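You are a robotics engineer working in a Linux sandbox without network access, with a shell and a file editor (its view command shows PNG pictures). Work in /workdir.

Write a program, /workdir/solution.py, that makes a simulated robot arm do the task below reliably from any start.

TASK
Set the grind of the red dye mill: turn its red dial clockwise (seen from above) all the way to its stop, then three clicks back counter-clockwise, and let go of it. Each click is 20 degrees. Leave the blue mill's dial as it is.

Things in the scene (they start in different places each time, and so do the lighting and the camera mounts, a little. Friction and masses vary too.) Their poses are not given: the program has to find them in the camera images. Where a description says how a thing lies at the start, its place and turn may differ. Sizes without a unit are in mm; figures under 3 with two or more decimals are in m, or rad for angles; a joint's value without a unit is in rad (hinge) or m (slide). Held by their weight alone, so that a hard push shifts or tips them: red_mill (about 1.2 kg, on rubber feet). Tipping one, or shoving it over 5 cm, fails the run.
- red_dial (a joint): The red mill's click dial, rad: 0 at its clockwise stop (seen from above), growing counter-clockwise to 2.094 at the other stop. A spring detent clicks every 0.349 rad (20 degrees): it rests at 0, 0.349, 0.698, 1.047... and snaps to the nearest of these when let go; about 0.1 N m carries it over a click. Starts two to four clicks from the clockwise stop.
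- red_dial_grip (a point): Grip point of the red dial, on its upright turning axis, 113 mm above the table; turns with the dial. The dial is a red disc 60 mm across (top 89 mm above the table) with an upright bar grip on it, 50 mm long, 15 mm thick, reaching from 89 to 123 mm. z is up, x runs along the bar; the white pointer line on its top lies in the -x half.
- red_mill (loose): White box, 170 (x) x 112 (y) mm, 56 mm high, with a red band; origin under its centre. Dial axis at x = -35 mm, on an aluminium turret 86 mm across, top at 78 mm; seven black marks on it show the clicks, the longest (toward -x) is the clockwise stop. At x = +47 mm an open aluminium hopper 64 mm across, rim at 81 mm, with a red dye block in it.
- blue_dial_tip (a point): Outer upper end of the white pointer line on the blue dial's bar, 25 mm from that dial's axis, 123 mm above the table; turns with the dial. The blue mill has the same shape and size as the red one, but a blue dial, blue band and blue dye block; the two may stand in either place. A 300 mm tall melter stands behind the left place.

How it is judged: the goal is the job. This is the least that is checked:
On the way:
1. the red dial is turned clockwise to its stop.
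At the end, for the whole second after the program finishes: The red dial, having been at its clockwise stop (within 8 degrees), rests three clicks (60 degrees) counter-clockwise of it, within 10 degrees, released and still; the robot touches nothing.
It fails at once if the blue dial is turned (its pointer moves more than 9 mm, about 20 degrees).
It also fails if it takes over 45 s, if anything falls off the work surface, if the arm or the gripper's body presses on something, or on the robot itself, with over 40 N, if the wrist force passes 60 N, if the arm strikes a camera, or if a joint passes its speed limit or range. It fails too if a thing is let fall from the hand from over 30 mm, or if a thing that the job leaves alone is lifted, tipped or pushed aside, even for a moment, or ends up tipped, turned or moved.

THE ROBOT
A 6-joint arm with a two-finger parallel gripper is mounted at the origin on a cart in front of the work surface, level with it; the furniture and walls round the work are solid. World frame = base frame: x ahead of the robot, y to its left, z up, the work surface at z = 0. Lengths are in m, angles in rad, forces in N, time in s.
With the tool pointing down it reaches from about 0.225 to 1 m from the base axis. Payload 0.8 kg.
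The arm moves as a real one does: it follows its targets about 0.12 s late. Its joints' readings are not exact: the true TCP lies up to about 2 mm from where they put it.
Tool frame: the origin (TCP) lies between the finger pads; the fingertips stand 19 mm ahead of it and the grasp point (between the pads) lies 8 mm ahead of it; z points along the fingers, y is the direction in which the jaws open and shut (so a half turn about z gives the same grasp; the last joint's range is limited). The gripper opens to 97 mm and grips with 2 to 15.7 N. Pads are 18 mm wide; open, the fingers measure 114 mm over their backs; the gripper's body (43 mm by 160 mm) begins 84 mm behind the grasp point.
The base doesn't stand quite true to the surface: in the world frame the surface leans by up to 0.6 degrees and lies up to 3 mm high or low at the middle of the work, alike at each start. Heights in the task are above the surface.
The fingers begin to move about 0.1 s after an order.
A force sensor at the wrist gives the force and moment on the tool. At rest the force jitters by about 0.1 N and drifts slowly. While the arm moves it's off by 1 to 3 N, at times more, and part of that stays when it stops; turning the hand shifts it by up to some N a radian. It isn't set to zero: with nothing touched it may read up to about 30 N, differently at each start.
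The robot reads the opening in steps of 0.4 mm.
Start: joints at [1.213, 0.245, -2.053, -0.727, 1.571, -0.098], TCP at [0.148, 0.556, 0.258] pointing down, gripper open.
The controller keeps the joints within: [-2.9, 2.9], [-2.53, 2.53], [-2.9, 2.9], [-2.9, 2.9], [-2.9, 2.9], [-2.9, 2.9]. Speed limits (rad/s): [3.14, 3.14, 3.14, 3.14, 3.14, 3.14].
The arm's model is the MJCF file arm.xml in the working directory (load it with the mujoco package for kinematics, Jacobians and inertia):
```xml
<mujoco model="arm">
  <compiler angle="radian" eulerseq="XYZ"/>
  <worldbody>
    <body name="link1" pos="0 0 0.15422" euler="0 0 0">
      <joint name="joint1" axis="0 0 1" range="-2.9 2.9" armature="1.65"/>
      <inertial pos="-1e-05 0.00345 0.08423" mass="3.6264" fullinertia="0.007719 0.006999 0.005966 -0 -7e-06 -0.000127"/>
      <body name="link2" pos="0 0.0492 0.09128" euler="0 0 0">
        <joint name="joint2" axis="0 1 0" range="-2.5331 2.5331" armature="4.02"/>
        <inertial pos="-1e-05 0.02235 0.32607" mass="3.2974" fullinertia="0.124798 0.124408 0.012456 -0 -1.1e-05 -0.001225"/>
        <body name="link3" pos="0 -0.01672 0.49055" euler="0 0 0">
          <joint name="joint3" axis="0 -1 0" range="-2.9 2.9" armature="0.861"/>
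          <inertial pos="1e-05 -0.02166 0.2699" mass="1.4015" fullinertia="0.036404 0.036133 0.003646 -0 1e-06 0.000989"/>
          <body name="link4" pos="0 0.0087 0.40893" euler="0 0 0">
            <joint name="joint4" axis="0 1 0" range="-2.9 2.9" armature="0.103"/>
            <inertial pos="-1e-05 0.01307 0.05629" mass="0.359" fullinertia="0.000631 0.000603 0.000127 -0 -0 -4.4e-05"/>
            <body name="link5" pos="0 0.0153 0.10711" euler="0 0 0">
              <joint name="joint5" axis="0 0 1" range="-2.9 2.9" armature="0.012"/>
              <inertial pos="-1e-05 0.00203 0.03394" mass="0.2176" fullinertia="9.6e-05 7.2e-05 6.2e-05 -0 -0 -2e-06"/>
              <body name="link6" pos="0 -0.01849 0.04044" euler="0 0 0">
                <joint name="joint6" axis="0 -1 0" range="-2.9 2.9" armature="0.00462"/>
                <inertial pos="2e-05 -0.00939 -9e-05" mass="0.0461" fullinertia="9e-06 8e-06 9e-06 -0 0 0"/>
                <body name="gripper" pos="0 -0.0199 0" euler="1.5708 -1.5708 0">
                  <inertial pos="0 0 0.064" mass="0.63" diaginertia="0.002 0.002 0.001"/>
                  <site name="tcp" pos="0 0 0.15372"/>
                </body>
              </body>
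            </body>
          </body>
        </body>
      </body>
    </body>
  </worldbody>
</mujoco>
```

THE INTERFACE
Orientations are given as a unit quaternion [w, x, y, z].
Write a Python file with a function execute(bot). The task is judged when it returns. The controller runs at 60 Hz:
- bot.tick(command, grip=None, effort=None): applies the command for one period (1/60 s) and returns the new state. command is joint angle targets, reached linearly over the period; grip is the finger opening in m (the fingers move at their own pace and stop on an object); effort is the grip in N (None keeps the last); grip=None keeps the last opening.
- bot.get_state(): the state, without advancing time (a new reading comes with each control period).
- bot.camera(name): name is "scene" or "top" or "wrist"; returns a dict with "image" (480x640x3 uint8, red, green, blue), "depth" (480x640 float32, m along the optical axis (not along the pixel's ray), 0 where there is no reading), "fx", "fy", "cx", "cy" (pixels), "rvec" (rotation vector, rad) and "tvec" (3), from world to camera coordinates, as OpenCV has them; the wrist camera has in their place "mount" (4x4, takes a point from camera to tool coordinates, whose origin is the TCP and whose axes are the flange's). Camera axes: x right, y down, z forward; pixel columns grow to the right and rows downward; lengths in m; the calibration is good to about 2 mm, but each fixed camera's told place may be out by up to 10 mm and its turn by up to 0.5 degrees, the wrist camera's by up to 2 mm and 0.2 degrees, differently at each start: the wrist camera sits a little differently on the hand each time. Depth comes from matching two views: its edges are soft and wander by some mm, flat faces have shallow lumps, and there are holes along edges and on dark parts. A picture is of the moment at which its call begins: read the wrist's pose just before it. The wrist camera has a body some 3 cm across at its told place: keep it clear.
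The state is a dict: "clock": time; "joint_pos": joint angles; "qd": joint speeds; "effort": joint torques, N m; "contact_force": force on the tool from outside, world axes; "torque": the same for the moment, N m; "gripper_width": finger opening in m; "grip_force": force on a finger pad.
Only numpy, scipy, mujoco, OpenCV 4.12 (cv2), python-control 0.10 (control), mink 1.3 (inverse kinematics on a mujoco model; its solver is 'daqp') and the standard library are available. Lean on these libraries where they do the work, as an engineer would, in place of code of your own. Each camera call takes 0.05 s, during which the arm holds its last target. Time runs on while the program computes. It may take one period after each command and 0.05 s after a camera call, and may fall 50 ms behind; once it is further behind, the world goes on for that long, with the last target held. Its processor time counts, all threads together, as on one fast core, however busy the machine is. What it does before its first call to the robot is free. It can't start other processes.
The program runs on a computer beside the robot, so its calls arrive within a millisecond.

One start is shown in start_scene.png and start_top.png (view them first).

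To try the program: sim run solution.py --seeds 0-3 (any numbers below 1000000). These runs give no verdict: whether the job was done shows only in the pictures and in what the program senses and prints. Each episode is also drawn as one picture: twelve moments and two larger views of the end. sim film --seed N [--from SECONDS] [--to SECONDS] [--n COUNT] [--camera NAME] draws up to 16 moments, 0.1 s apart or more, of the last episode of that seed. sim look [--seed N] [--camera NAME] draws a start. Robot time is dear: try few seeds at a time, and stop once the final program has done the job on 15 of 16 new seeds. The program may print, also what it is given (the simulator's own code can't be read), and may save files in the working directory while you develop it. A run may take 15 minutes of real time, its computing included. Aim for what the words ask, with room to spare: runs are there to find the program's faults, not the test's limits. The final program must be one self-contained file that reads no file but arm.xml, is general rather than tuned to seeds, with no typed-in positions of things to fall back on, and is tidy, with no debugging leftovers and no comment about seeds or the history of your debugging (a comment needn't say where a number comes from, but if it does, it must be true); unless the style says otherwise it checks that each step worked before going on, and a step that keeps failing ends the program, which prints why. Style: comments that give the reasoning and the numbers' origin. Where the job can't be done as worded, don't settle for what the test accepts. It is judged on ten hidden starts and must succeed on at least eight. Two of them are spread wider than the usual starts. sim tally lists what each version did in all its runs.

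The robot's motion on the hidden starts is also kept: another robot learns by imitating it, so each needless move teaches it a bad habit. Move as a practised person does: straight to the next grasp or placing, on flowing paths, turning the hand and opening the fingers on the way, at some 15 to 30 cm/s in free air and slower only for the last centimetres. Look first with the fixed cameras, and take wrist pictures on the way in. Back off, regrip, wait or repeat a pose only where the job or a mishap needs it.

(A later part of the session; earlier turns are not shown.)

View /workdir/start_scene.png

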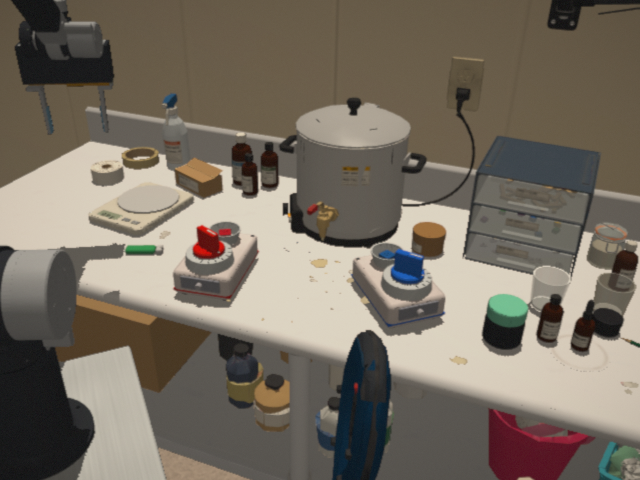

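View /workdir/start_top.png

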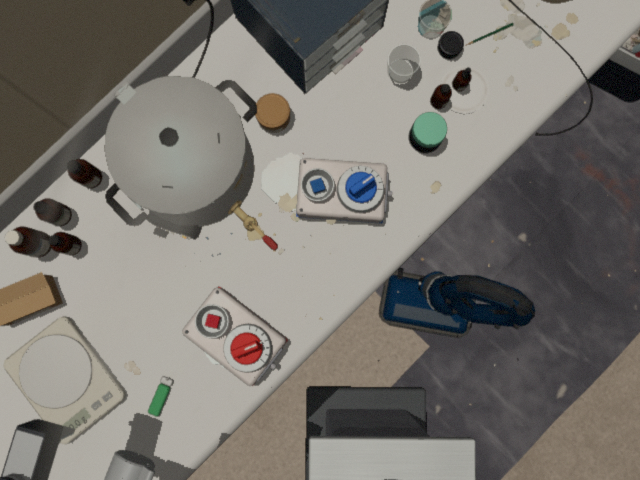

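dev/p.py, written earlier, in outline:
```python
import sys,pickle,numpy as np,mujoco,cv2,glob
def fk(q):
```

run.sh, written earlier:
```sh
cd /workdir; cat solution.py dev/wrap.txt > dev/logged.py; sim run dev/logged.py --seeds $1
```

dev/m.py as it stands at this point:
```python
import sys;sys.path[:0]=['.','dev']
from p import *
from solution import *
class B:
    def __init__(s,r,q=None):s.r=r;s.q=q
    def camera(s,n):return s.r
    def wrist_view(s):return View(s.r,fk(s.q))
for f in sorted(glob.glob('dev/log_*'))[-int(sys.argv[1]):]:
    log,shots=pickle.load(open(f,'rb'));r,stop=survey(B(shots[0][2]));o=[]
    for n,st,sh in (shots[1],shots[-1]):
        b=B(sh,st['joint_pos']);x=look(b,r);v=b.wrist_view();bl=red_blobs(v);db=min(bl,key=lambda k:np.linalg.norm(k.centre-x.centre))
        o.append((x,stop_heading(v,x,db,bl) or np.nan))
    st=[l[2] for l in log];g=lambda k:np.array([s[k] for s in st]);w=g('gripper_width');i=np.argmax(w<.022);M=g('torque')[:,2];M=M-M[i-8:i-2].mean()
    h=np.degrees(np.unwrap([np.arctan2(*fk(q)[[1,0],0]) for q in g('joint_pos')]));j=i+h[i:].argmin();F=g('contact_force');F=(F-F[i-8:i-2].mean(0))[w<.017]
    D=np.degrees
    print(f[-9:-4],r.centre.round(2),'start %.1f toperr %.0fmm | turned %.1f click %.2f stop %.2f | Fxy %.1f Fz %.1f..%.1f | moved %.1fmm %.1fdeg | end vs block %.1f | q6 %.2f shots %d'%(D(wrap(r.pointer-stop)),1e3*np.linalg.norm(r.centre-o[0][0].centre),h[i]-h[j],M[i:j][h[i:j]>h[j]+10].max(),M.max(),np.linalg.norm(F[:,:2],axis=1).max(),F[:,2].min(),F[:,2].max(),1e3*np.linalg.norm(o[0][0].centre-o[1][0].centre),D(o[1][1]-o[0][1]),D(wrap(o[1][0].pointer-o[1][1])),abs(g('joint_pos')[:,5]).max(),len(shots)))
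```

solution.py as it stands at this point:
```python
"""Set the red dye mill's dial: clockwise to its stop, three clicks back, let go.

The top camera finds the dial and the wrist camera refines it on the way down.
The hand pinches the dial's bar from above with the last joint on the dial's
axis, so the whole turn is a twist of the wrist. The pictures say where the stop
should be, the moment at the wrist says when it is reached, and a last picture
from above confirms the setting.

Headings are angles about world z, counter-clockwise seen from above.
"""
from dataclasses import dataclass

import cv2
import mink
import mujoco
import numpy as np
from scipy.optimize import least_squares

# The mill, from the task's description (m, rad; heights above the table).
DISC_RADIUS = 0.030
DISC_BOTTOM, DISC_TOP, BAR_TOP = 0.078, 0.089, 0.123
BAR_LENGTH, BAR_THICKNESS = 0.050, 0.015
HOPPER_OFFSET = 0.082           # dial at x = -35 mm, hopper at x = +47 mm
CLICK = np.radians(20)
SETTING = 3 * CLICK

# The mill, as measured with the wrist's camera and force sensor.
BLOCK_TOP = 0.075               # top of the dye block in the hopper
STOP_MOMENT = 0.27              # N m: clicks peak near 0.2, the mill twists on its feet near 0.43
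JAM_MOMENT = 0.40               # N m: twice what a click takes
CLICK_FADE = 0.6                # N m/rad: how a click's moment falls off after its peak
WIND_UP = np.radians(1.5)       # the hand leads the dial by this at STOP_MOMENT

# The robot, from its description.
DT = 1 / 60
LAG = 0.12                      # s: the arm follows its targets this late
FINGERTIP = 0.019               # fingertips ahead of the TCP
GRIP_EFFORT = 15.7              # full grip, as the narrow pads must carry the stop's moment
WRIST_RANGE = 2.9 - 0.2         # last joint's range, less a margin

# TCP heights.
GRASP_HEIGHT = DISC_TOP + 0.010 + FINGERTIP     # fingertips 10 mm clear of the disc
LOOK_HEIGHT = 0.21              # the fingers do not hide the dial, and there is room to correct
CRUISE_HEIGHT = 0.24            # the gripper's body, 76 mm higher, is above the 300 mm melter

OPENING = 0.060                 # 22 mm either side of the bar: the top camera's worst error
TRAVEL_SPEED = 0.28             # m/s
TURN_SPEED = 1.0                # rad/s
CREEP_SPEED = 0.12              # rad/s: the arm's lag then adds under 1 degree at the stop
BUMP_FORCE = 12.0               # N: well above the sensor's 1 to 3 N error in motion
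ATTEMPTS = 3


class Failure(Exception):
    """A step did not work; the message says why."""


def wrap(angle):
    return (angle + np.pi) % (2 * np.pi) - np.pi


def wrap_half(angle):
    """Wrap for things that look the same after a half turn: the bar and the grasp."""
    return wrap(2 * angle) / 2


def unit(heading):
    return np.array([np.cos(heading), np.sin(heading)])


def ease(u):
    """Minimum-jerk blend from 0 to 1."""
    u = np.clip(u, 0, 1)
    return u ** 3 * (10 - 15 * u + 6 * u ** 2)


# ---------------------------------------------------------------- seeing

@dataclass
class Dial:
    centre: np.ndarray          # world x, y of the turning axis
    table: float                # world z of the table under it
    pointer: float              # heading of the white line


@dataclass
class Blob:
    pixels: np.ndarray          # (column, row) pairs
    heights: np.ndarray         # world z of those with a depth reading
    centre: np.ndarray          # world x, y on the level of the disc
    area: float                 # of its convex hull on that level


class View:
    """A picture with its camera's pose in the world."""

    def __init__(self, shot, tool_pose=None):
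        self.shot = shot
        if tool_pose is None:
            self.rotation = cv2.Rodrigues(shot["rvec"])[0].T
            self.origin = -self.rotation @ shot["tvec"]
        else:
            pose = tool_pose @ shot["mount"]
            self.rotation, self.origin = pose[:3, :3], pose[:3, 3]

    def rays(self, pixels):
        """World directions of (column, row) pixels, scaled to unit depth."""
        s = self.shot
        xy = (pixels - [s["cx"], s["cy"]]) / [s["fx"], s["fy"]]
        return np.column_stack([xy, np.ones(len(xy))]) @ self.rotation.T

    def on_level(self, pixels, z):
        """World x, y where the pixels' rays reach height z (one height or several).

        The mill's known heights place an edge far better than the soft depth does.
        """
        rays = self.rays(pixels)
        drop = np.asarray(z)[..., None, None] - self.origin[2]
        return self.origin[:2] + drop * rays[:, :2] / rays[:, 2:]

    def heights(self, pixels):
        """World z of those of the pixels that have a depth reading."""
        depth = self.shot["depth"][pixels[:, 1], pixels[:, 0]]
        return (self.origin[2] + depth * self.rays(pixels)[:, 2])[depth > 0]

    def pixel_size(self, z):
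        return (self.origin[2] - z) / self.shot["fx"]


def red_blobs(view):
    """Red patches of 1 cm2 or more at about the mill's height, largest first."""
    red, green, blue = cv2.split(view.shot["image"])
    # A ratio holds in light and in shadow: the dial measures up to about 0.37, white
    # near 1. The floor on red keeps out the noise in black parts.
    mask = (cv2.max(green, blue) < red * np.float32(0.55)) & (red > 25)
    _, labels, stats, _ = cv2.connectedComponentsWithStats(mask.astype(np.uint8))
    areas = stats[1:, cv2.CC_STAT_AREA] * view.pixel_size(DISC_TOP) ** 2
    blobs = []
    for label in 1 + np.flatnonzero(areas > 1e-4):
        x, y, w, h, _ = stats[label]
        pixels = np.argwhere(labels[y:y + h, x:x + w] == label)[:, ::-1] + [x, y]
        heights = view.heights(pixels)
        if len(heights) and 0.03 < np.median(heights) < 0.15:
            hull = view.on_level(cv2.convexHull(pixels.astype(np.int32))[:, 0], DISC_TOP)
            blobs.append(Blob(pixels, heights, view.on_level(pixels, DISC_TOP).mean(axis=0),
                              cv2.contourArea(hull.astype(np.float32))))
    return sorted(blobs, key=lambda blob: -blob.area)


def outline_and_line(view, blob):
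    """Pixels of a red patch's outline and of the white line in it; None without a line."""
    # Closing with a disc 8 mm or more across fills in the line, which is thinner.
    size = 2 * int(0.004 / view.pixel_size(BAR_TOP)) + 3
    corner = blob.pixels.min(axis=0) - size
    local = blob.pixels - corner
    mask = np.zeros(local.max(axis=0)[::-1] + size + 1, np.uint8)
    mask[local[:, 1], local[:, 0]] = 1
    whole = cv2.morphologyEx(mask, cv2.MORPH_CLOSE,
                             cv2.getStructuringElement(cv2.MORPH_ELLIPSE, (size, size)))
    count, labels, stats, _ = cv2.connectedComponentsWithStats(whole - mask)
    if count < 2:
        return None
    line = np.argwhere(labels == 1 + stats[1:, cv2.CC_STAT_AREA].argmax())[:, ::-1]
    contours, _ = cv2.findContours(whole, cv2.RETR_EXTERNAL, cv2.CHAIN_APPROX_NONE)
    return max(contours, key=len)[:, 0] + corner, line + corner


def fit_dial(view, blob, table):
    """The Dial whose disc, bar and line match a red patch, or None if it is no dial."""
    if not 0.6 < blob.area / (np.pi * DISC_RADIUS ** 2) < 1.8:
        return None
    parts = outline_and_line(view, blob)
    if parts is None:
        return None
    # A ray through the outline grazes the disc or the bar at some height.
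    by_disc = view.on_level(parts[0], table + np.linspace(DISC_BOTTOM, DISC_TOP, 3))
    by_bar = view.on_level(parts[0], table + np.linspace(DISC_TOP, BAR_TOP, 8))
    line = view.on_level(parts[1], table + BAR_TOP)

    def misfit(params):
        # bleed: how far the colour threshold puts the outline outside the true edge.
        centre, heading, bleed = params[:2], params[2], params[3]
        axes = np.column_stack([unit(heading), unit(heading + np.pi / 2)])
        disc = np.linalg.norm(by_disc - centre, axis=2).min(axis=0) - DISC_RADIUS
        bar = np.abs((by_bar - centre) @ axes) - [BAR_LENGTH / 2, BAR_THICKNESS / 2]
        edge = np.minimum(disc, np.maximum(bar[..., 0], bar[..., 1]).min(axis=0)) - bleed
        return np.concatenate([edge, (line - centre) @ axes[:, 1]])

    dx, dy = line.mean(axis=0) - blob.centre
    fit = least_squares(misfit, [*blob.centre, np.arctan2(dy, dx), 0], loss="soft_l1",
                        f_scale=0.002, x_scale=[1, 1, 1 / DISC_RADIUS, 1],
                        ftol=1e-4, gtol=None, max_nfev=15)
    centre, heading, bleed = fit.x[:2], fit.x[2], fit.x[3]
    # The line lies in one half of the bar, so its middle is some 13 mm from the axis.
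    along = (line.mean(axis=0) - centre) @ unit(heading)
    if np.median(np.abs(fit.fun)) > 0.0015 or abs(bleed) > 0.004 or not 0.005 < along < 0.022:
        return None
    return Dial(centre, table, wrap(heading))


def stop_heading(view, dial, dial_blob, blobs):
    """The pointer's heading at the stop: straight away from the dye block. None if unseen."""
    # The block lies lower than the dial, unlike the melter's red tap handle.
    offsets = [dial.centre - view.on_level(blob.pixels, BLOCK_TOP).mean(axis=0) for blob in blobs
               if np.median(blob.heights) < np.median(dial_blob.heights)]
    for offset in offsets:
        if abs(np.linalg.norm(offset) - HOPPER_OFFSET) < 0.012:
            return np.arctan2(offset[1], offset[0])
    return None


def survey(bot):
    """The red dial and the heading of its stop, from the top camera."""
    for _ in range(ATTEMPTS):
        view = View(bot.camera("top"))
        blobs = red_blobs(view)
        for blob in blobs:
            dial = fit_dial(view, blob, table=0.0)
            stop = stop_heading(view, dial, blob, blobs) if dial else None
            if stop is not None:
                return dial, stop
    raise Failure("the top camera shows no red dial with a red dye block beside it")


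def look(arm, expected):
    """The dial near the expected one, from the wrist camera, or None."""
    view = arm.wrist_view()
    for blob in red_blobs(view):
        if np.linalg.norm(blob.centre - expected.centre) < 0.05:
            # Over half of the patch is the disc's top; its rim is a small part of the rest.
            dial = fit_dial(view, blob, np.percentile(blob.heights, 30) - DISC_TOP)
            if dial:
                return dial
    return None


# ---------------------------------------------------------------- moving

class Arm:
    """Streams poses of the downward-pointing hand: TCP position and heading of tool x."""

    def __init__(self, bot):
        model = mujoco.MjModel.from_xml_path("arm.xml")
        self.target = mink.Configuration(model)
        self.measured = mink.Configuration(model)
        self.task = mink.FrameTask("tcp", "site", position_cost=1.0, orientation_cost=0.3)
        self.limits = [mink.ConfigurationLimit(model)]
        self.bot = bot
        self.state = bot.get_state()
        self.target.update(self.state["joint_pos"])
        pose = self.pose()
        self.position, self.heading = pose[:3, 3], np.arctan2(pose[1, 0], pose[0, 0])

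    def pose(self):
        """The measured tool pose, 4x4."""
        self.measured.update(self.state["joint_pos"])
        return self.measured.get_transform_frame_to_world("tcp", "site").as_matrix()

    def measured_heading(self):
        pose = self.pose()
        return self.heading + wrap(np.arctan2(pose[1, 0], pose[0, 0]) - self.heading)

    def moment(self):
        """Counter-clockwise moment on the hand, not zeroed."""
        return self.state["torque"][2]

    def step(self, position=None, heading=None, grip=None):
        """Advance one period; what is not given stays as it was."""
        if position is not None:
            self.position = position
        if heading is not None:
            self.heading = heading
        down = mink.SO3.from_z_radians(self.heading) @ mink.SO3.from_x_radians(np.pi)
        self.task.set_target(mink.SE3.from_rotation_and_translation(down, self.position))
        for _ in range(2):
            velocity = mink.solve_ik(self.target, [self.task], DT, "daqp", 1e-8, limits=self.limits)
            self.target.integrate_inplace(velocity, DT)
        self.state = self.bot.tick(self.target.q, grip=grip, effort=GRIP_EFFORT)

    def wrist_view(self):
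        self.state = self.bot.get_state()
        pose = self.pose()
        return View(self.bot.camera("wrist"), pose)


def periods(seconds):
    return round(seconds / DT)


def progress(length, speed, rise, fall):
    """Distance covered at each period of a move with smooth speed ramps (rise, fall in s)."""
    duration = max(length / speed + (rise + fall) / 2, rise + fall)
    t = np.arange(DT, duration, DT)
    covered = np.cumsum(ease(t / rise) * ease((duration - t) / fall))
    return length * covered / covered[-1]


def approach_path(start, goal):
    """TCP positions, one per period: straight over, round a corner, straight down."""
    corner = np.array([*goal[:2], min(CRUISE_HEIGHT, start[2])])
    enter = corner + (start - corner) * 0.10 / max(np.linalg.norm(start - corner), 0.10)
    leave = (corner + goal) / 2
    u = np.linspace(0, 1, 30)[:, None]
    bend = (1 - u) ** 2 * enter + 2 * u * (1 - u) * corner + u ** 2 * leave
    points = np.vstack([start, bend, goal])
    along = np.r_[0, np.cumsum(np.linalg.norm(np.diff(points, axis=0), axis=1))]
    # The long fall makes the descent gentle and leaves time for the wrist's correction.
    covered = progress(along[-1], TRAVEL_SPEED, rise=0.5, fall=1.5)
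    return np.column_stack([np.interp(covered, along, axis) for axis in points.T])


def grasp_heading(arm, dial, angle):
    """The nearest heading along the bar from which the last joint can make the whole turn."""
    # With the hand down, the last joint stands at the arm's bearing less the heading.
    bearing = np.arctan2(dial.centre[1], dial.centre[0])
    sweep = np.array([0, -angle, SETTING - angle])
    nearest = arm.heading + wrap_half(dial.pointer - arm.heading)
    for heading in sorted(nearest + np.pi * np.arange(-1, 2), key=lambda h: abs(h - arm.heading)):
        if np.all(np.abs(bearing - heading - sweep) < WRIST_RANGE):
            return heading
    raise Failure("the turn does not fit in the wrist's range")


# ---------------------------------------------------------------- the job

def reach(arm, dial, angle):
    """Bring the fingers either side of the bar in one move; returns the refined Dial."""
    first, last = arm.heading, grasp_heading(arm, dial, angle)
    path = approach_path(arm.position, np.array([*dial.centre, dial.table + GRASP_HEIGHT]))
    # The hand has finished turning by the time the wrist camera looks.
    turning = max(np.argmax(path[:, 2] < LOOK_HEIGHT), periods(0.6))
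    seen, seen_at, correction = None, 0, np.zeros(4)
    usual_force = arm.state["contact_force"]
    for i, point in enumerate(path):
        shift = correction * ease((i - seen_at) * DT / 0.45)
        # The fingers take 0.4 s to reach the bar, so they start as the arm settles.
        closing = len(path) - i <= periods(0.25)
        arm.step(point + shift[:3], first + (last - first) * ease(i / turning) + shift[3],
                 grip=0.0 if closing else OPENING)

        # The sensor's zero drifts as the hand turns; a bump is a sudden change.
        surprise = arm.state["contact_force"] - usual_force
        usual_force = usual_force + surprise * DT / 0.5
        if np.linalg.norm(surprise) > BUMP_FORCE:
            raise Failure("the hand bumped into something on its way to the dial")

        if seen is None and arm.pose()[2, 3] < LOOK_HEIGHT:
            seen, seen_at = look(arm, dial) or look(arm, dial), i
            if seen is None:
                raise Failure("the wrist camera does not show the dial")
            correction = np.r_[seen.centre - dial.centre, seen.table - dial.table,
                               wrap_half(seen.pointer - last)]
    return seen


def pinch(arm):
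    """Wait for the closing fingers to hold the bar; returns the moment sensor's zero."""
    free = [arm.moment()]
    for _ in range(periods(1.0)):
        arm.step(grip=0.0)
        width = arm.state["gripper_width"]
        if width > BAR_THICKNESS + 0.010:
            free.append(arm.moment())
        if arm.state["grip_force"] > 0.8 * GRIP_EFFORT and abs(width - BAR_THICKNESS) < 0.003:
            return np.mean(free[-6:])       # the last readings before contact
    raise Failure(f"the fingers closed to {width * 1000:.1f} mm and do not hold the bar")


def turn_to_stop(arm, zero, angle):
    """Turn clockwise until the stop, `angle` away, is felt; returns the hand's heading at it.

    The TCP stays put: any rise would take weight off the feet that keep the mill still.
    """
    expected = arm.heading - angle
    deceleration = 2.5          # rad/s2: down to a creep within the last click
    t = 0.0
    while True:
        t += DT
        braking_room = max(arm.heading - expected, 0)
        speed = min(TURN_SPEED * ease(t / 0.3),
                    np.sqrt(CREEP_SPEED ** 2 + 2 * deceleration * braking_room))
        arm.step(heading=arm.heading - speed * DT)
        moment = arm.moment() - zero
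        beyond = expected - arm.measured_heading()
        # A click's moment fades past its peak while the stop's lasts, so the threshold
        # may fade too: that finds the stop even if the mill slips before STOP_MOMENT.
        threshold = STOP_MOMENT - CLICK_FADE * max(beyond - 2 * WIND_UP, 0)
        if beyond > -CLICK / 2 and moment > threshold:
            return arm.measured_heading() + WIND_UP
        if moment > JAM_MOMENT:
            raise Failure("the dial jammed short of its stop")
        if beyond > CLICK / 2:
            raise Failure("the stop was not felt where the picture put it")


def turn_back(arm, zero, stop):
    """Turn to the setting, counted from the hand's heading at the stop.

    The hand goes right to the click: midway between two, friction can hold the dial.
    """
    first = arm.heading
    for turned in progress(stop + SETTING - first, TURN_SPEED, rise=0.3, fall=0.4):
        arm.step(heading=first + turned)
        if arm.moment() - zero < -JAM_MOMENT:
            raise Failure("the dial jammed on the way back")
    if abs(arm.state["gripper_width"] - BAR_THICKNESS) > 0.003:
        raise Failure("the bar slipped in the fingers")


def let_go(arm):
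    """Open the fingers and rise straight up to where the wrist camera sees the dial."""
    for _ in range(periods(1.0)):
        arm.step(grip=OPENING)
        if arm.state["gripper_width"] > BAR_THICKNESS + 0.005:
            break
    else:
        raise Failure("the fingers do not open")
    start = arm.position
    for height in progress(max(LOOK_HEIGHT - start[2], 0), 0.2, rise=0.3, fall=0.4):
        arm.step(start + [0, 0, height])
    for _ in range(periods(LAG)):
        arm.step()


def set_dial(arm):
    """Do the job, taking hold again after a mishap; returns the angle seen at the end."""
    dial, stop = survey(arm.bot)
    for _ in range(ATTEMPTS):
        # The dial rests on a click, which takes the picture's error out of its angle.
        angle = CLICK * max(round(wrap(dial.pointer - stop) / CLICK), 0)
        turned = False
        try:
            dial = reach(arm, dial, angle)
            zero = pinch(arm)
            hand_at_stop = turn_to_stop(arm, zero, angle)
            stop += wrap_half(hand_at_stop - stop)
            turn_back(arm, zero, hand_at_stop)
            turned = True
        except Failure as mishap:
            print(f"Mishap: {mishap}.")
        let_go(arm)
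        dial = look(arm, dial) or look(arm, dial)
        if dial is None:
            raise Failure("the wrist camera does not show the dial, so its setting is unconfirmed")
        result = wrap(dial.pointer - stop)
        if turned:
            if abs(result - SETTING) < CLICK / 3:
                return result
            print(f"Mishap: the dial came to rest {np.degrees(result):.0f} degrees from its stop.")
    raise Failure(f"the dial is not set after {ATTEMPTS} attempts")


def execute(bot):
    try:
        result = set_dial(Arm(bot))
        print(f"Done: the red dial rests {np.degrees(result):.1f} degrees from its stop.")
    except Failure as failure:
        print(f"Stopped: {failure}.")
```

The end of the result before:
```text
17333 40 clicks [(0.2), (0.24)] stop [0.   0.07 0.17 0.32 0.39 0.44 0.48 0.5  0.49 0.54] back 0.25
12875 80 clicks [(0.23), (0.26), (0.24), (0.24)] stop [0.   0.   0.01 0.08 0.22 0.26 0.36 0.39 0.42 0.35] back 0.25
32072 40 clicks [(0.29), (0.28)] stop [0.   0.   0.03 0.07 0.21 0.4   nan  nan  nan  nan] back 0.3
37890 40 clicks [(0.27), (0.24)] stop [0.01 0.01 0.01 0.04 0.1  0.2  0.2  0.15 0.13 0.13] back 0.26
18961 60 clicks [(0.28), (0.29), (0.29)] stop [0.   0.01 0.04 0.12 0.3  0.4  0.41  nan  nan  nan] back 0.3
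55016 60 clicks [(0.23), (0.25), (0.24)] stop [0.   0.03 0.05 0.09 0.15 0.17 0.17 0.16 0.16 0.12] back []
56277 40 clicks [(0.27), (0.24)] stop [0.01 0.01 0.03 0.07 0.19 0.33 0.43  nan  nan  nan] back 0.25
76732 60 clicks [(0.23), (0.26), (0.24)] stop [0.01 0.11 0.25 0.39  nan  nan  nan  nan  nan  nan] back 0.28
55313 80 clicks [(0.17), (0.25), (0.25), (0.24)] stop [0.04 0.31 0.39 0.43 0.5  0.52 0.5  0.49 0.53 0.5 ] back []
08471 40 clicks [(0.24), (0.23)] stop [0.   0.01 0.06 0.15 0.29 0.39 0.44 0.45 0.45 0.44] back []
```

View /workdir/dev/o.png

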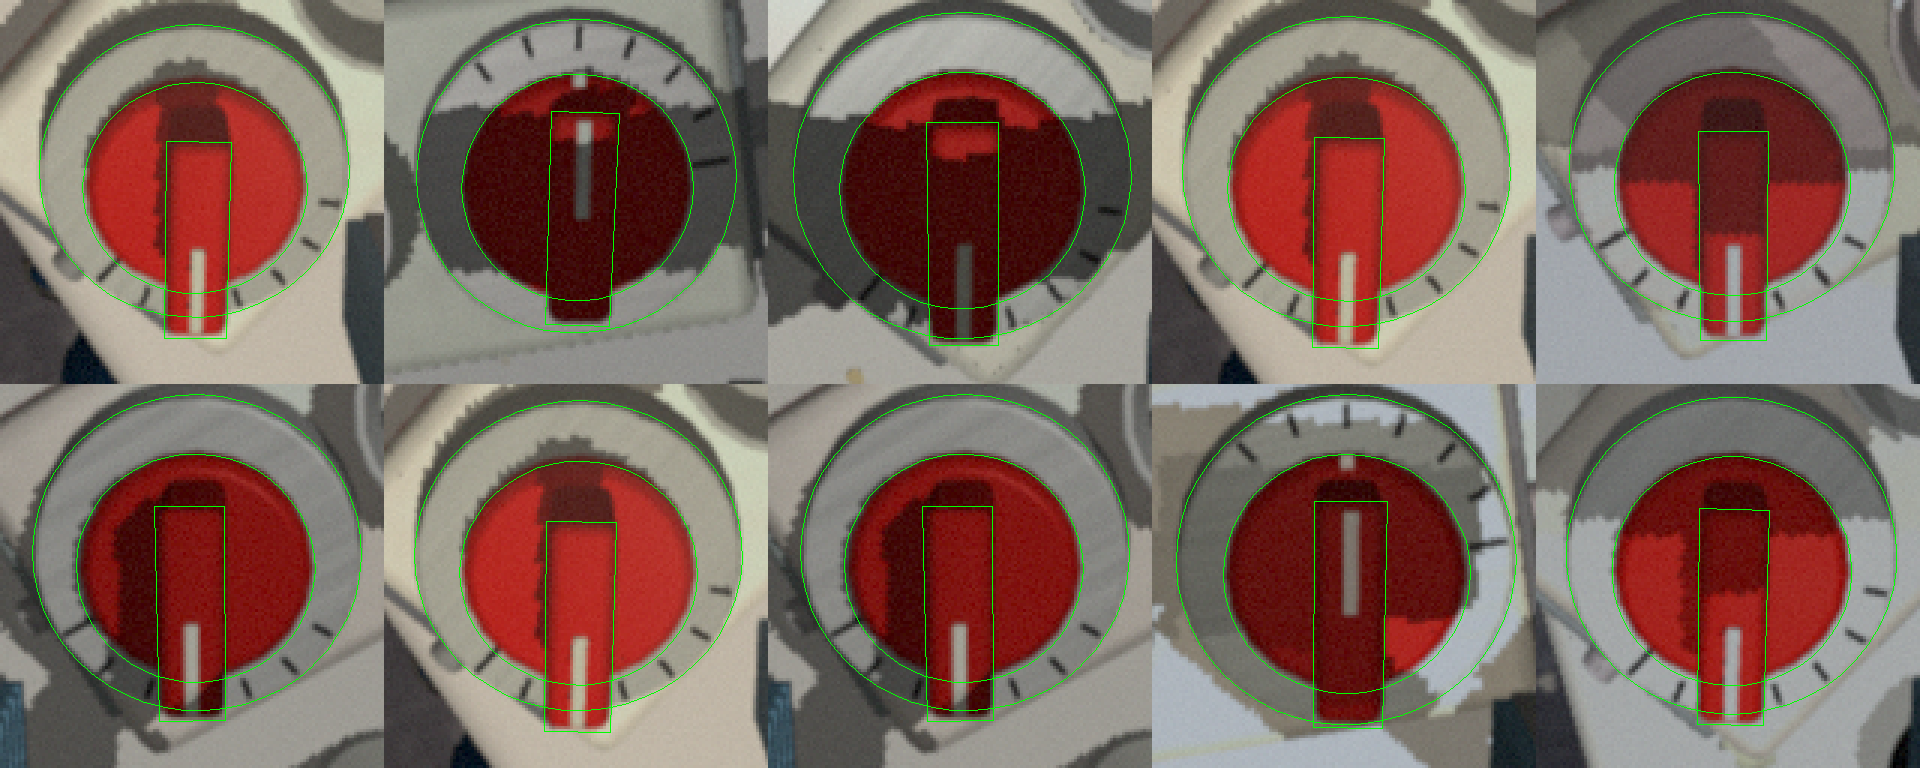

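```bash
cd /workdir; python3 - <<'E'
s=open('solution.py').read()
def r(x,y):
    global s
    assert x in s,x
    s=s.replace(x,y)
def between(a,b,new):
    global s
    s=s[:s.index(a)]+new+s[s.index(b):]
between('STOP_MOMENT = ','\n# The robot, from','''STOP_RISE = 0.32                # N m: a click rises by up to 0.30, the stop by 0.42 or more
JAM_RISE = 0.45                 # N m: about where the mill starts to twist on its feet
CLICK_FADE = 0.6                # N m/rad: how a click's moment falls off after its peak
WIND_UP = np.radians(1.2)       # the hand leads the dial by about this at STOP_RISE
''')
r('CREEP_SPEED = 0.12              # rad/s: the arm\'s lag then adds under 1 degree at the stop','CREEP_SPEED = 0.08              # rad/s: the arm\'s lag then adds half a degree at the stop')
r('''    def moment(self):
        """Counter-clockwise moment on the hand, not zeroed."""
        return self.state["torque"][2]

''','')
r('def periods(','''class Resistance:
    """How sharply the dial resists a turn in one direction (+1 counter-clockwise).

    The sensor's zero was seen to shift by some 0.3 N m per radian the hand turns, as
    much as the stop itself gives. So only the rise within the last half click counts.
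    """

    def __init__(self, arm, direction):
        self.arm, self.direction = arm, direction
        self.readings = []

    def rise(self):
        heading = self.arm.measured_heading()
        moment = -self.direction * self.arm.state["torque"][2]
        self.readings.append((heading, moment))
        return moment - min(m for h, m in self.readings if abs(h - heading) < CLICK / 2)


def periods(''')
between('def pinch','def let_go','''def pinch(arm):
    """Wait for the closing fingers to hold the bar."""
    for _ in range(periods(1.0)):
        arm.step(grip=0.0)
        if holds_bar(arm):
            return
    width = arm.state["gripper_width"]
    raise Failure(f"the fingers closed to {width * 1000:.1f} mm and do not hold the bar")


def turn_to_stop(arm, angle):
    """Turn clockwise until the stop, `angle` away, is felt; returns the hand's heading at it.

    The TCP stays put: lifting would take weight off the feet that keep the mill still.
    """
    resistance = Resistance(arm, -1)
    expected = arm.heading - angle
    deceleration = 2.5          # rad/s2: down to a creep within the last click
    for i in range(periods(6.0)):
        braking_room = max(arm.heading - expected, 0)
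        speed = min(TURN_SPEED * ease(i * DT / 0.3),
                    np.sqrt(CREEP_SPEED ** 2 + 2 * deceleration * braking_room))
        arm.step(heading=arm.heading - speed * DT)
        rise, beyond = resistance.rise(), expected - arm.measured_heading()
        # A click's moment fades past its peak while the stop's lasts, so the threshold
        # may fade too: that finds the stop even if the mill slips before STOP_RISE.
        threshold = STOP_RISE - CLICK_FADE * max(beyond - 2 * WIND_UP, 0)
        if beyond > -CLICK / 2 and rise > threshold:
            return arm.measured_heading() + WIND_UP
        if rise > JAM_RISE:
            raise Failure("the dial jammed short of its stop")
        if beyond > CLICK / 2:
            break
    raise Failure("the stop was not felt where the picture put it")


def turn_back(arm, hand_at_stop):
    """Turn to the setting, counted from where the stop was felt.

    The hand goes right to the click: midway between two, friction can hold the dial.
    """
    resistance = Resistance(arm, +1)
    first = arm.heading
    for turned in progress(hand_at_stop + SETTING - first, TURN_SPEED, rise=0.3, fall=0.4):
        arm.step(heading=first + turned)
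        # Within half a click of the stop, the grip's unwinding would count as a rise.
        if arm.measured_heading() > hand_at_stop + CLICK / 2 and resistance.rise() > JAM_RISE:
            raise Failure("the dial jammed on the way back")
    if not holds_bar(arm):
        raise Failure("the bar slipped in the fingers")


''')
r('def pinch','''def holds_bar(arm):
    return (arm.state["grip_force"] > 0.8 * GRIP_EFFORT
            and abs(arm.state["gripper_width"] - BAR_THICKNESS) < 0.003)


def pinch''')
r('''    pointer: float              # heading of the white line
''','''    pointer: float              # heading of the white line
    stop: float                 # heading of the line at the clockwise stop

    @property
    def angle(self):
        return wrap(self.pointer - self.stop)
''')
r('"""The Dial whose disc, bar and line match a red patch, or None if it is no dial."""','"""Match disc, bar and line to a red patch; returns (centre, pointer heading) or None."""')
r('return Dial(centre, table, wrap(heading))','return centre, wrap(heading)')
r('def stop_heading(view, dial, dial_blob, blobs)','def stop_heading(view, centre, dial_blob, blobs)')
r('[dial.centre - view.on_level(blob.pixels, BLOCK_TOP)','[centre - view.on_level(blob.pixels, BLOCK_TOP)')
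between('def survey','# ---------------------------------------------------------------- moving','''def survey(bot):
    """The red dial, from the top camera."""
    for _ in range(ATTEMPTS):
        view = View(bot.camera("top"))
        blobs = red_blobs(view)
        for blob in blobs:
            # This camera's depth is 1 cm out, so the table's nominal level serves better.
            fit = fit_dial(view, blob, table=0.0)
            if fit is None:
                continue
            centre, pointer = fit
            stop = stop_heading(view, centre, blob, blobs)
            if stop is not None:
                return Dial(centre, 0.0, pointer, stop)
    raise Failure("the top camera shows no red dial with a red dye block beside it")


def look(arm, known):
    """The known dial as the wrist camera now sees it."""
    for _ in range(ATTEMPTS):
        view = arm.wrist_view()
        blobs = red_blobs(view)
        for blob in blobs:
            # The disc's top makes up most of the patch, and the bar lies above it.
            table = np.percentile(blob.heights, 30) - DISC_TOP
            near = np.linalg.norm(blob.centre - known.centre) < 0.05
            fit = fit_dial(view, blob, table) if near else None
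            if fit is None:
                continue
            centre, pointer = fit
            # A finger may hide the dye block.
            stop = stop_heading(view, centre, blob, blobs)
            return Dial(centre, table, pointer, known.stop if stop is None else stop)
    raise Failure("the wrist camera does not show the dial")


''')
r('''look(arm, dial) or look(arm, dial), i
            if seen is None:
                raise Failure("the wrist camera does not show the dial")
''','look(arm, dial), i\n')
between('def set_dial','def execute','''def set_dial(arm):
    """Do the job, taking hold again after a mishap; returns the angle seen at the end."""
    dial = survey(arm.bot)
    for _ in range(ATTEMPTS):
        # The dial rests on a click, which takes the picture's error out of its angle.
        angle = CLICK * max(round(dial.angle / CLICK), 0)
        turned = False
        try:
            dial = reach(arm, dial, angle)
            pinch(arm)
            turn_back(arm, turn_to_stop(arm, angle))
            turned = True
        except Failure as mishap:
            print(f"Mishap: {mishap}.")
        let_go(arm)
        dial = look(arm, dial)
        if turned:
            if abs(dial.angle - SETTING) < CLICK / 3:
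                return dial.angle
            print(f"Mishap: the dial rests {np.degrees(dial.angle):.0f} degrees from its stop.")
    raise Failure(f"the dial is not set after {ATTEMPTS} attempts")


''')
open('solution.py','w').write(s)
m=open('dev/m.py').read()
m=m.replace("r,stop=survey(B(shots[0][2]));","r=survey(B(shots[0][2]));stop=r.stop;").replace("stop_heading(v,x,db,bl)","stop_heading(v,x.centre,db,bl)")
m=m.replace("M[i:j][h[i:j]>h[j]+10].max(),M.max()","max(M[k]-M[i:k+1][h[i:k+1]<h[k]+10].min() for k in range(i+4,j) if h[k]>h[j]+10),M[i:j+9][h[i:j+9]<h[j]+4].max()-M[i:j][h[i:j]<h[j]+10].min()")
open('dev/m.py','w').write(m)
E
mv dev/log_* dev/old; sh dev/run.sh 5-8; python3 dev/p.py 4; python3 dev/m.py 4
```

View /workdir/dev/plot.png

```text
seed 5: ran (8.4 s)
  peaks (forces smoothed over 0.04 s; joint_speed as a share of its limit): {'wrist_N': 22.97, 'joint_speed': 0.51}
  printed:
    Done: the red dial rests 62.3 degrees from its stop.
    dev/log_1799225800196013787.pkl
seed 6: ran (9.58 s)
  peaks (forces smoothed over 0.04 s; joint_speed as a share of its limit): {'wrist_N': 13.88, 'joint_speed': 0.37}
  printed:
    Done: the red dial rests 59.9 degrees from its stop.
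    dev/log_1799225802182162231.pkl
seed 7: ran (8.25 s)
  peaks (forces smoothed over 0.04 s; joint_speed as a share of its limit): {'wrist_N': 16.61, 'joint_speed': 0.61}
  printed:
    Done: the red dial rests 59.7 degrees from its stop.
    dev/log_1799225802961694108.pkl
seed 8: ran (9.77 s)
  peaks (forces smoothed over 0.04 s; joint_speed as a share of its limit): {'wrist_N': 14.12, 'joint_speed': 0.44}
  printed:
    Done: the red dial rests 59.8 degrees from its stop.
    dev/log_1799225804854738320.pkl
seed 5 drawn, picture: /workdir/pics/film_20_5.png
seed 6 drawn, picture: /workdir/pics/film_20_6.png
seed 7 drawn, picture: /workdir/pics/film_20_7.png
seed 8 drawn, picture: /workdir/pics/film_20_8.png
4 run
13787 [0.32 0.33] start 80.1 toperr 1mm | turned 80.4 click 0.25 stop 0.38 | Fxy 13.9 Fz -1.6..20.1 | moved 0.7mm -2.6deg | end vs block 62.3 | q6 2.22 shots 3
62231 [ 0.59 -0.02] start 40.8 toperr 3mm | turned 41.9 click 0.28 stop 0.41 | Fxy 6.9 Fz -1.9..11.8 | moved 1.1mm -0.2deg | end vs block 59.9 | q6 2.58 shots 3
94108 [0.38 0.37] start 59.6 toperr 3mm | turned 61.1 click 0.26 stop 0.41 | Fxy 9.8 Fz -2.9..14.6 | moved 1.6mm -0.5deg | end vs block 59.7 | q6 1.67 shots 3
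38320 [0.59 0.  ] start 58.7 toperr 2mm | turned 61.1 click 0.25 stop 0.42 | Fxy 10.5 Fz -3.0..12.0 | moved 1.8mm -0.6deg | end vs block 59.8 | q6 2.56 shots 3
```

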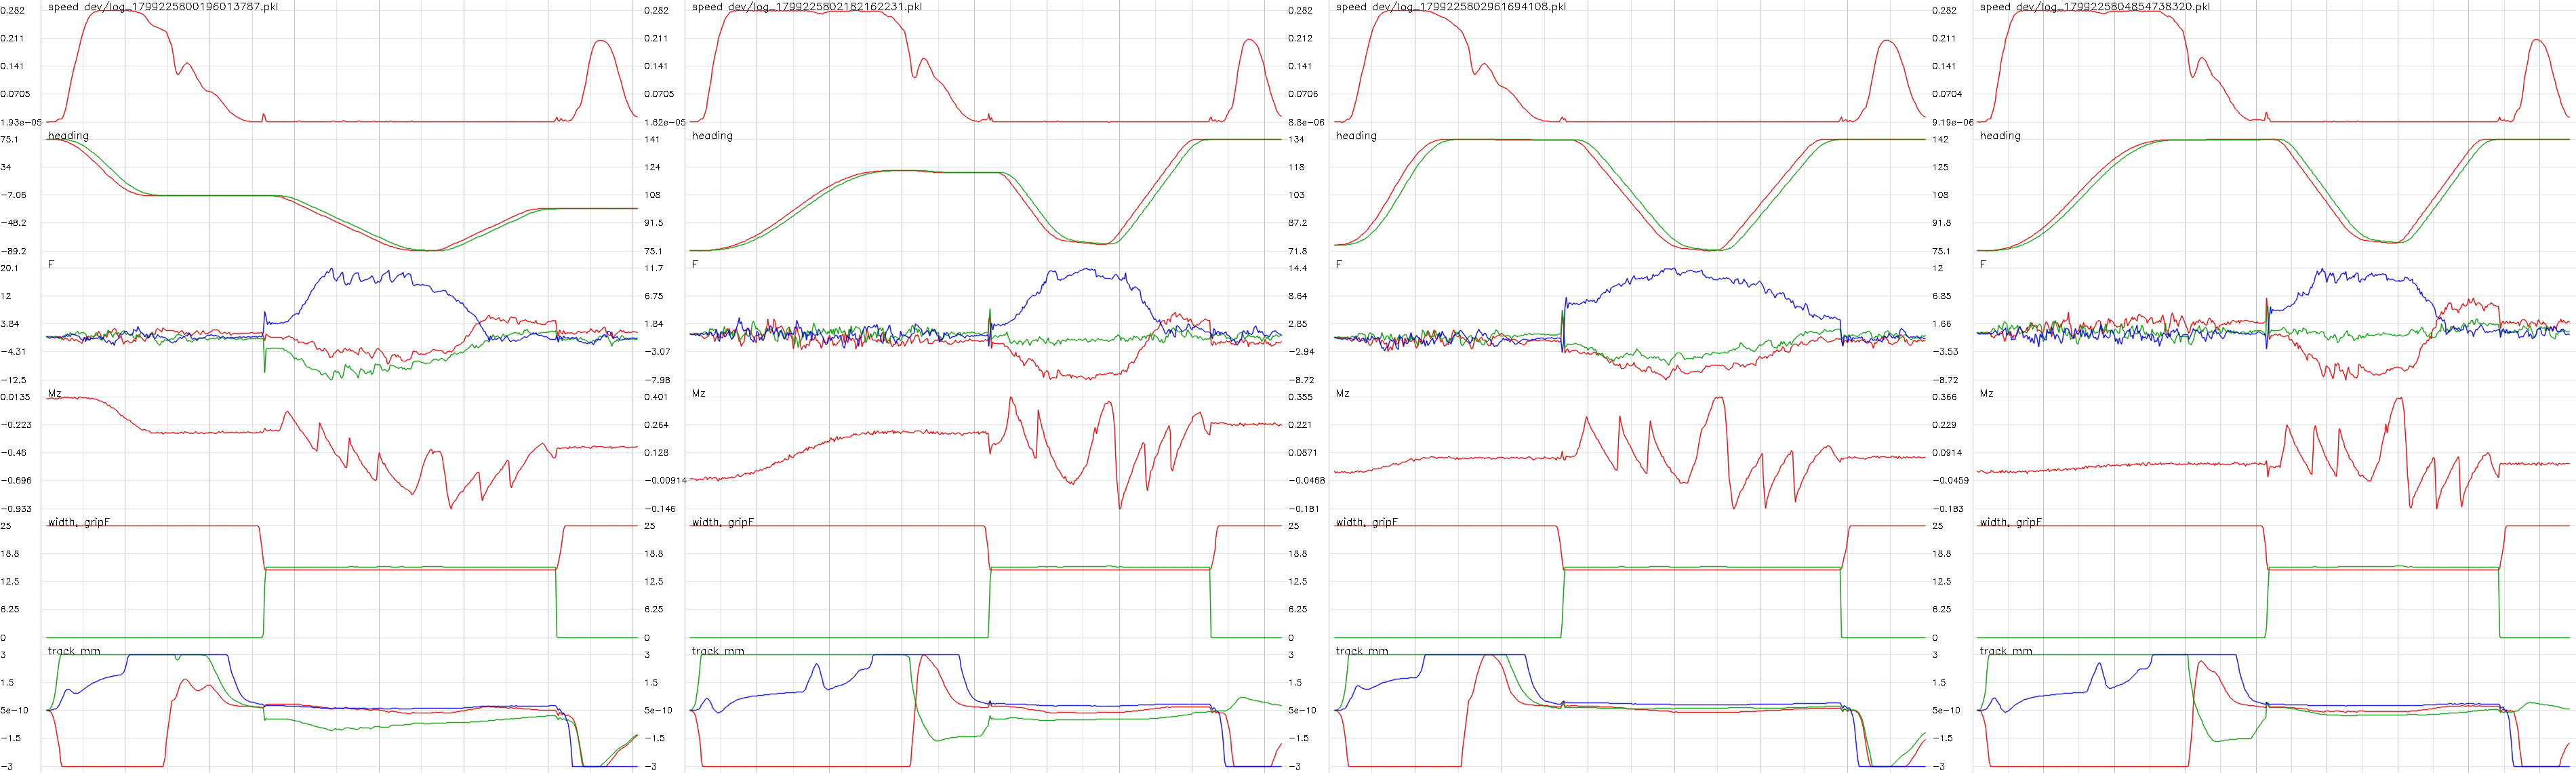

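```bash
cd /workdir; cat > dev/n.py <<'E'
import sys;sys.path[:0]=['.','dev']
from p import *
from solution import *
for f in sorted(glob.glob('dev/old/log_*'))[2:]+sorted(glob.glob('dev/log_*')):
    log,shots=pickle.load(open(f,'rb'));o=[]
    for n,st,sh in (shots[1],shots[-1]):
        v=View(sh,fk(st['joint_pos']));px=np.mgrid[0:640:6,0:480:6].reshape(2,-1).T;z=sh['depth'][px[:,1],px[:,0]];P=v.origin+z[:,None]*v.rays(px);P=P[abs(P[:,2])<.012]
        A=np.c_[P[:,:2],np.ones(len(P))];k=np.ones(len(P),bool)
        for _ in range(4): c=np.linalg.lstsq(A[k],P[k,2],rcond=None)[0];k=abs(A@c-P[:,2])<.002
        o.append(np.degrees(-c[:2]).round(2))
    print(f[-9:-4],v.origin.round(2),o,k.sum())
E
python3 dev/n.py
```

View /workdir/pics/film_20_5.png

```text
32072 [0.33 0.37 0.34] [array([ 0.42, -0.28]), array([ 0.39, -0.23])] 3747
37890 [0.36 0.25 0.34] [array([ 0.36, -0.25]), array([ 0.35, -0.26])] 3262
18961 [0.6  0.06 0.34] [array([ 0.34, -0.21]), array([ 0.35, -0.22])] 3008
55016 [0.66 0.1  0.34] [array([ 0.28, -0.33]), array([ 0.28, -0.33])] 3427
56277 [0.36 0.25 0.34] [array([ 0.36, -0.25]), array([ 0.34, -0.25])] 3291
76732 [0.65 0.09 0.34] [array([ 0.28, -0.33]), array([ 0.28, -0.35])] 3265
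55313 [0.38 0.29 0.34] [array([ 0.31, -0.41]), array([ 0.29, -0.41])] 3904
08471 [0.54 0.03 0.34] [array([ 0.38, -0.2 ]), array([ 0.35, -0.2 ])] 3142
13787 [0.39 0.3  0.34] [array([ 0.31, -0.41]), array([ 0.31, -0.41])] 3982
62231 [0.53 0.03 0.34] [array([ 0.38, -0.2 ]), array([ 0.33, -0.18])] 3099
94108 [0.33 0.42 0.34] [array([ 0.23, -0.28]), array([ 0.22, -0.26])] 4075
38320 [0.54 0.05 0.34] [array([ 0.26, -0.34]), array([ 0.25, -0.35])] 3017
```

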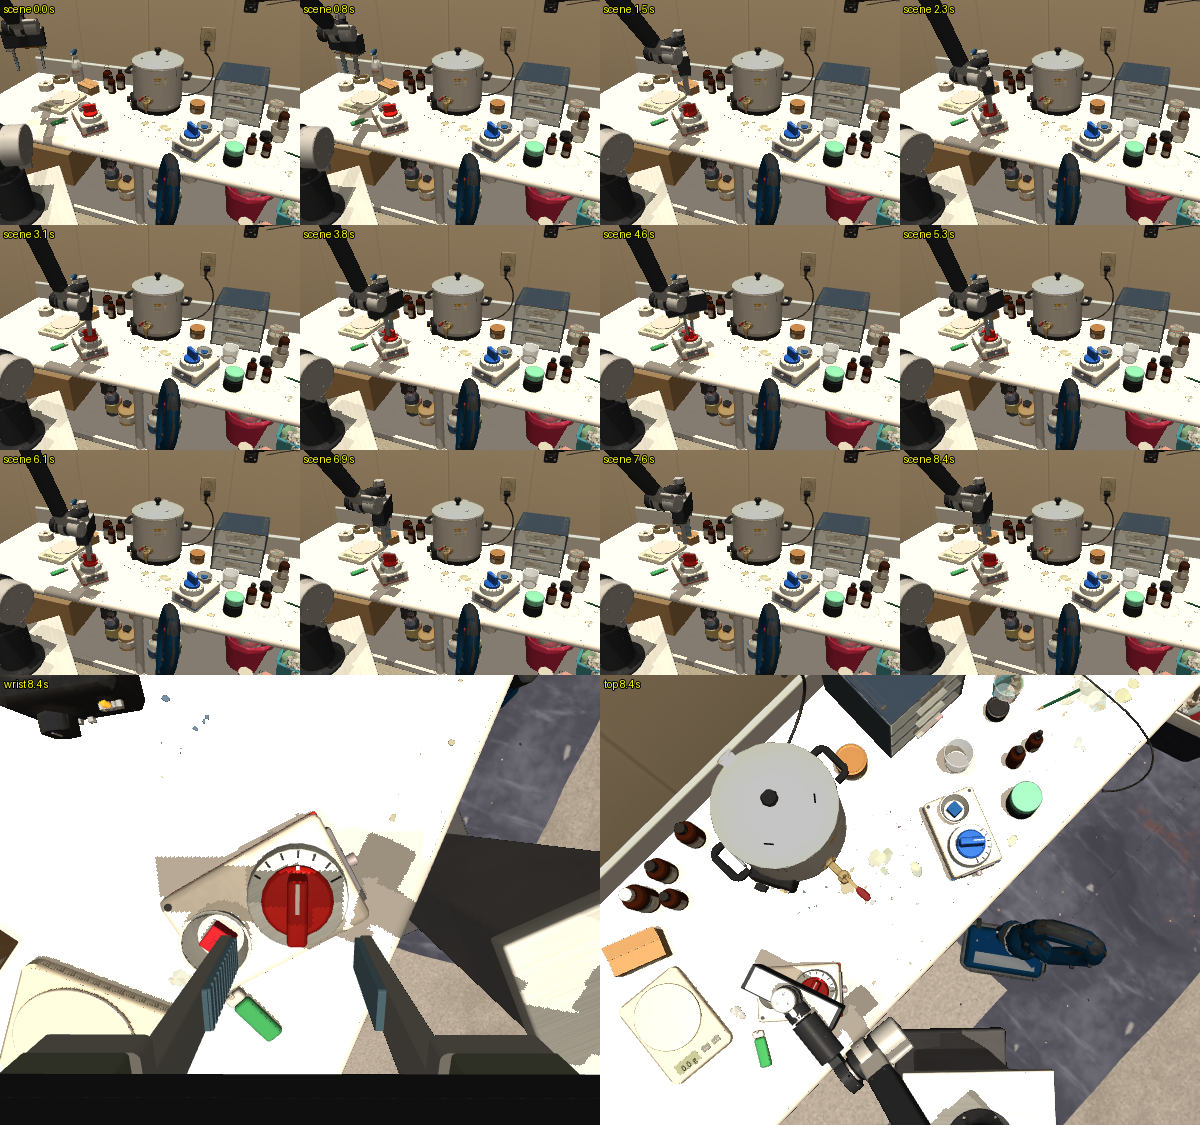

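```bash
cd /workdir; mv dev/log_* dev/old; cat solution.py dev/wrap.txt | sed 's/down = mink.SO3.from_z/down = mink.SO3.exp(np.radians([0.29,0.32,0])*min(1,self.state["clock"])) @ mink.SO3.from_z/' > dev/tilt.py; sim run dev/tilt.py --seeds 5-6; python3 dev/m.py 2
```

```text
seed 5: ran (8.4 s)
  peaks (forces smoothed over 0.04 s; joint_speed as a share of its limit): {'wrist_N': 27.74, 'joint_speed': 0.51}
  printed:
    Done: the red dial rests 62.5 degrees from its stop.
    dev/log_1799225917755560201.pkl
seed 6: ran (9.53 s)
  peaks (forces smoothed over 0.04 s; joint_speed as a share of its limit): {'wrist_N': 13.81, 'joint_speed': 0.37}
  printed:
    Done: the red dial rests 59.6 degrees from its stop.
    dev/log_1799225919466909283.pkl
seed 5 drawn, picture: /workdir/pics/film_22_5.png
seed 6 drawn, picture: /workdir/pics/film_22_6.png
2 run
60201 [0.32 0.33] start 80.1 toperr 1mm | turned 80.4 click 0.25 stop 0.38 | Fxy 15.6 Fz -1.4..24.8 | moved 0.8mm -2.5deg | end vs block 62.5 | q6 2.22 shots 3
09283 [ 0.59 -0.02] start 40.8 toperr 3mm | turned 41.7 click 0.26 stop 0.42 | Fxy 7.6 Fz -2.0..11.1 | moved 1.0mm -0.1deg | end vs block 59.6 | q6 2.58 shots 3
```

```bash
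cd /workdir; python3 - <<'E'
s=open('solution.py').read()
def r(x,y):
    global s
    assert x in s,x
    s=s.replace(x,y)
r('''TURN_SPEED = 1.0                # rad/s
''','''SWING_SPEED = 2.0               # rad/s: peak for the empty hand, against a limit of 3.14
TURN_SPEED = 1.0                # rad/s, on the dial
''')
r('''def approach_path(start, goal):
    """TCP positions, one per period: straight over, round a corner, straight down."""
''','''def approach_path(start, goal, swing):
    """Straight over, round a corner, straight down, while the last joint turns by `swing`.

    Returns the TCP positions, one per period, and how many periods the swing may take.
    """
''')
r('''    return np.column_stack([np.interp(covered, along, axis) for axis in points.T])
''','''    # The swing ends about where the wrist camera looks, well above the bar. A short path
    # is slowed down to allow for it (a minimum-jerk blend peaks at 1.875 times its mean).
    allowed = max(np.argmax(np.interp(covered, along, points[:, 2]) < LOOK_HEIGHT), periods(0.5))
    needed = max(allowed, periods(1.875 * abs(swing) / SWING_SPEED))
    count = round(len(covered) * needed / allowed)
    covered = np.interp(np.linspace(0, 1, count), np.linspace(0, 1, len(covered)), covered)
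    return np.column_stack([np.interp(covered, along, axis) for axis in points.T]), needed


def last_joint(position, heading):
    """With the hand down, the last joint stands near the arm's bearing less the heading."""
    return np.arctan2(position[1], position[0]) - heading
''')
r('''    # With the hand down, the last joint stands at the arm's bearing less the heading.
    bearing = np.arctan2(dial.centre[1], dial.centre[0])
''','')
r('np.abs(bearing - heading - sweep)','np.abs(last_joint(dial.centre, heading + sweep))')
r('''    path = approach_path(arm.position, np.array([*dial.centre, dial.table + GRASP_HEIGHT]))
    # The hand has finished turning by the time the wrist camera looks.
    turning = max(np.argmax(path[:, 2] < LOOK_HEIGHT), periods(0.6))
''','''    goal = np.array([*dial.centre, dial.table + GRASP_HEIGHT])
    swing = last_joint(goal, last) - last_joint(arm.position, first)
    path, turning = approach_path(arm.position, goal, swing)
''')
r('''            if abs(dial.angle - SETTING) < CLICK / 3:''','''            # A finger over part of the dye block can put this reading out by a few degrees.
            if abs(dial.angle - SETTING) < 0.4 * CLICK:''')
open('solution.py','w').write(s)
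E
cat > dev/k.py <<'E'
import sys,time;sys.path[:0]=['.','dev']
import solution as S,numpy as np
from p import fk
class Bot:
    def __init__(s):s.q=[np.array([1.213,.245,-2.053,-.727,1.571,-.098])]
    def get_state(s):return dict(joint_pos=s.q[max(len(s.q)-8,0)],contact_force=np.zeros(3))
    def tick(s,c,**k):s.q.append(c.copy());return s.get_state()
S.look=lambda arm,d:d
W=[]
for xy in[(.25,.42),(.27,.25),(.45,.18),(.55,-.08),(.6,.15),(.78,.1),(.78,-.05)]:
    o=[]
    for stop in range(-210,-49,20):
      for n in(2,4):
        b=Bot();a=S.Arm(b);d=S.Dial(np.array(xy),0,np.radians(stop+20*n),np.radians(stop));S.reach(a,d,n*S.CLICK);T=len(b.q)/60
        e=np.linalg.norm(fk(b.q[-1])[:2,3]-xy);h=a.heading
        for x in np.r_[np.arange(0,-n*20-10,-1),np.arange(-n*20-10,63-n*20)]:a.step(heading=h+np.radians(x))
        q=np.array(b.q);o.append((abs(np.diff(q,axis=0)).max()*60,abs(q[:,5]).max(),e*1e3,T))
    print(xy,np.max(o,0).round(2))
E
python3 dev/k.py
```

```text
(0.25, 0.42) [2.11 2.66 0.   3.28]
(0.27, 0.25) [1.8  2.41 0.   3.07]
(0.45, 0.18) [1.72 2.74 0.   3.25]
(0.55, -0.08) [1.28 2.55 0.   4.03]
(0.6, 0.15) [1.56 2.5  0.   3.52]
(0.78, 0.1) [1.28 2.6  0.   4.13]
(0.78, -0.05) [1.24 2.79 0.   4.47]
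```

```bash
cd /workdir; sed 's/angle = CLICK \* max(round(dial.angle \/ CLICK), 0)/& - CLICK * (_ == 0)/' solution.py > dev/fault.py; sim run dev/fault.py --seeds 9; sim run solution.py --seeds 100-107
```

```text
seed 9: ran (13.87 s)
  peaks (forces smoothed over 0.04 s; joint_speed as a share of its limit): {'wrist_N': 13.38, 'joint_speed': 0.5}
  printed:
    Mishap: the stop was not felt where the picture put it.
    Done: the red dial rests 60.3 degrees from its stop.
seed 9 drawn, picture: /workdir/pics/film_23_9.png
1 run
seed 100: ran (1.45 s)
  peaks (forces smoothed over 0.04 s; joint_speed as a share of its limit): {'wrist_N': 0.01, 'joint_speed': 0.0}
  printed:
    Stopped: the top camera shows no red dial with a red dye block beside it.
seed 101: ran (8.18 s)
  peaks (forces smoothed over 0.04 s; joint_speed as a share of its limit): {'wrist_N': 17.76, 'joint_speed': 0.56}
  printed:
    Done: the red dial rests 59.0 degrees from its stop.
seed 102: ran (16.77 s)
  peaks (forces smoothed over 0.04 s; joint_speed as a share of its limit): {'wrist_N': 9.23, 'joint_speed': 0.52}
  printed:
    Mishap: the stop was not felt where the picture put it.
    Done: the red dial rests 64.1 degrees from its stop.
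seed 103: ran (8.9 s)
  peaks (forces smoothed over 0.04 s; joint_speed as a share of its limit): {'wrist_N': 20.67, 'joint_speed': 0.4}
  printed:
    Done: the red dial rests 61.0 degrees from its stop.
seed 104: ran (9.83 s)
  peaks (forces smoothed over 0.04 s; joint_speed as a share of its limit): {'wrist_N': 15.78, 'joint_speed': 0.35}
  printed:
    Done: the red dial rests 61.2 degrees from its stop.
seed 105: ran (9.67 s)
  peaks (forces smoothed over 0.04 s; joint_speed as a share of its limit): {'wrist_N': 9.69, 'joint_speed': 0.33}
  printed:
    Done: the red dial rests 59.4 degrees from its stop.
seed 106: ran (8.48 s)
  peaks (forces smoothed over 0.04 s; joint_speed as a share of its limit): {'wrist_N': 28.42, 'joint_speed': 0.33}
  printed:
    Done: the red dial rests 60.8 degrees from its stop.
seed 107: ran (16.05 s)
  peaks (forces smoothed over 0.04 s; joint_speed as a share of its limit): {'wrist_N': 14.26, 'joint_speed': 0.39}
  printed:
    Mishap: the stop was not felt where the picture put it.
    Done: the red dial rests 60.2 degrees from its stop.
seed 101 drawn, picture: /workdir/pics/film_31_101.png
seed 102 drawn, picture: /workdir/pics/film_31_102.png
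seed 103 drawn, picture: /workdir/pics/film_31_103.png
seed 104 drawn, picture: /workdir/pics/film_31_104.png
seed 105 drawn, picture: /workdir/pics/film_31_105.png
seed 106 drawn, picture: /workdir/pics/film_31_106.png
seed 107 drawn, picture: /workdir/pics/film_31_107.png
8 run
```

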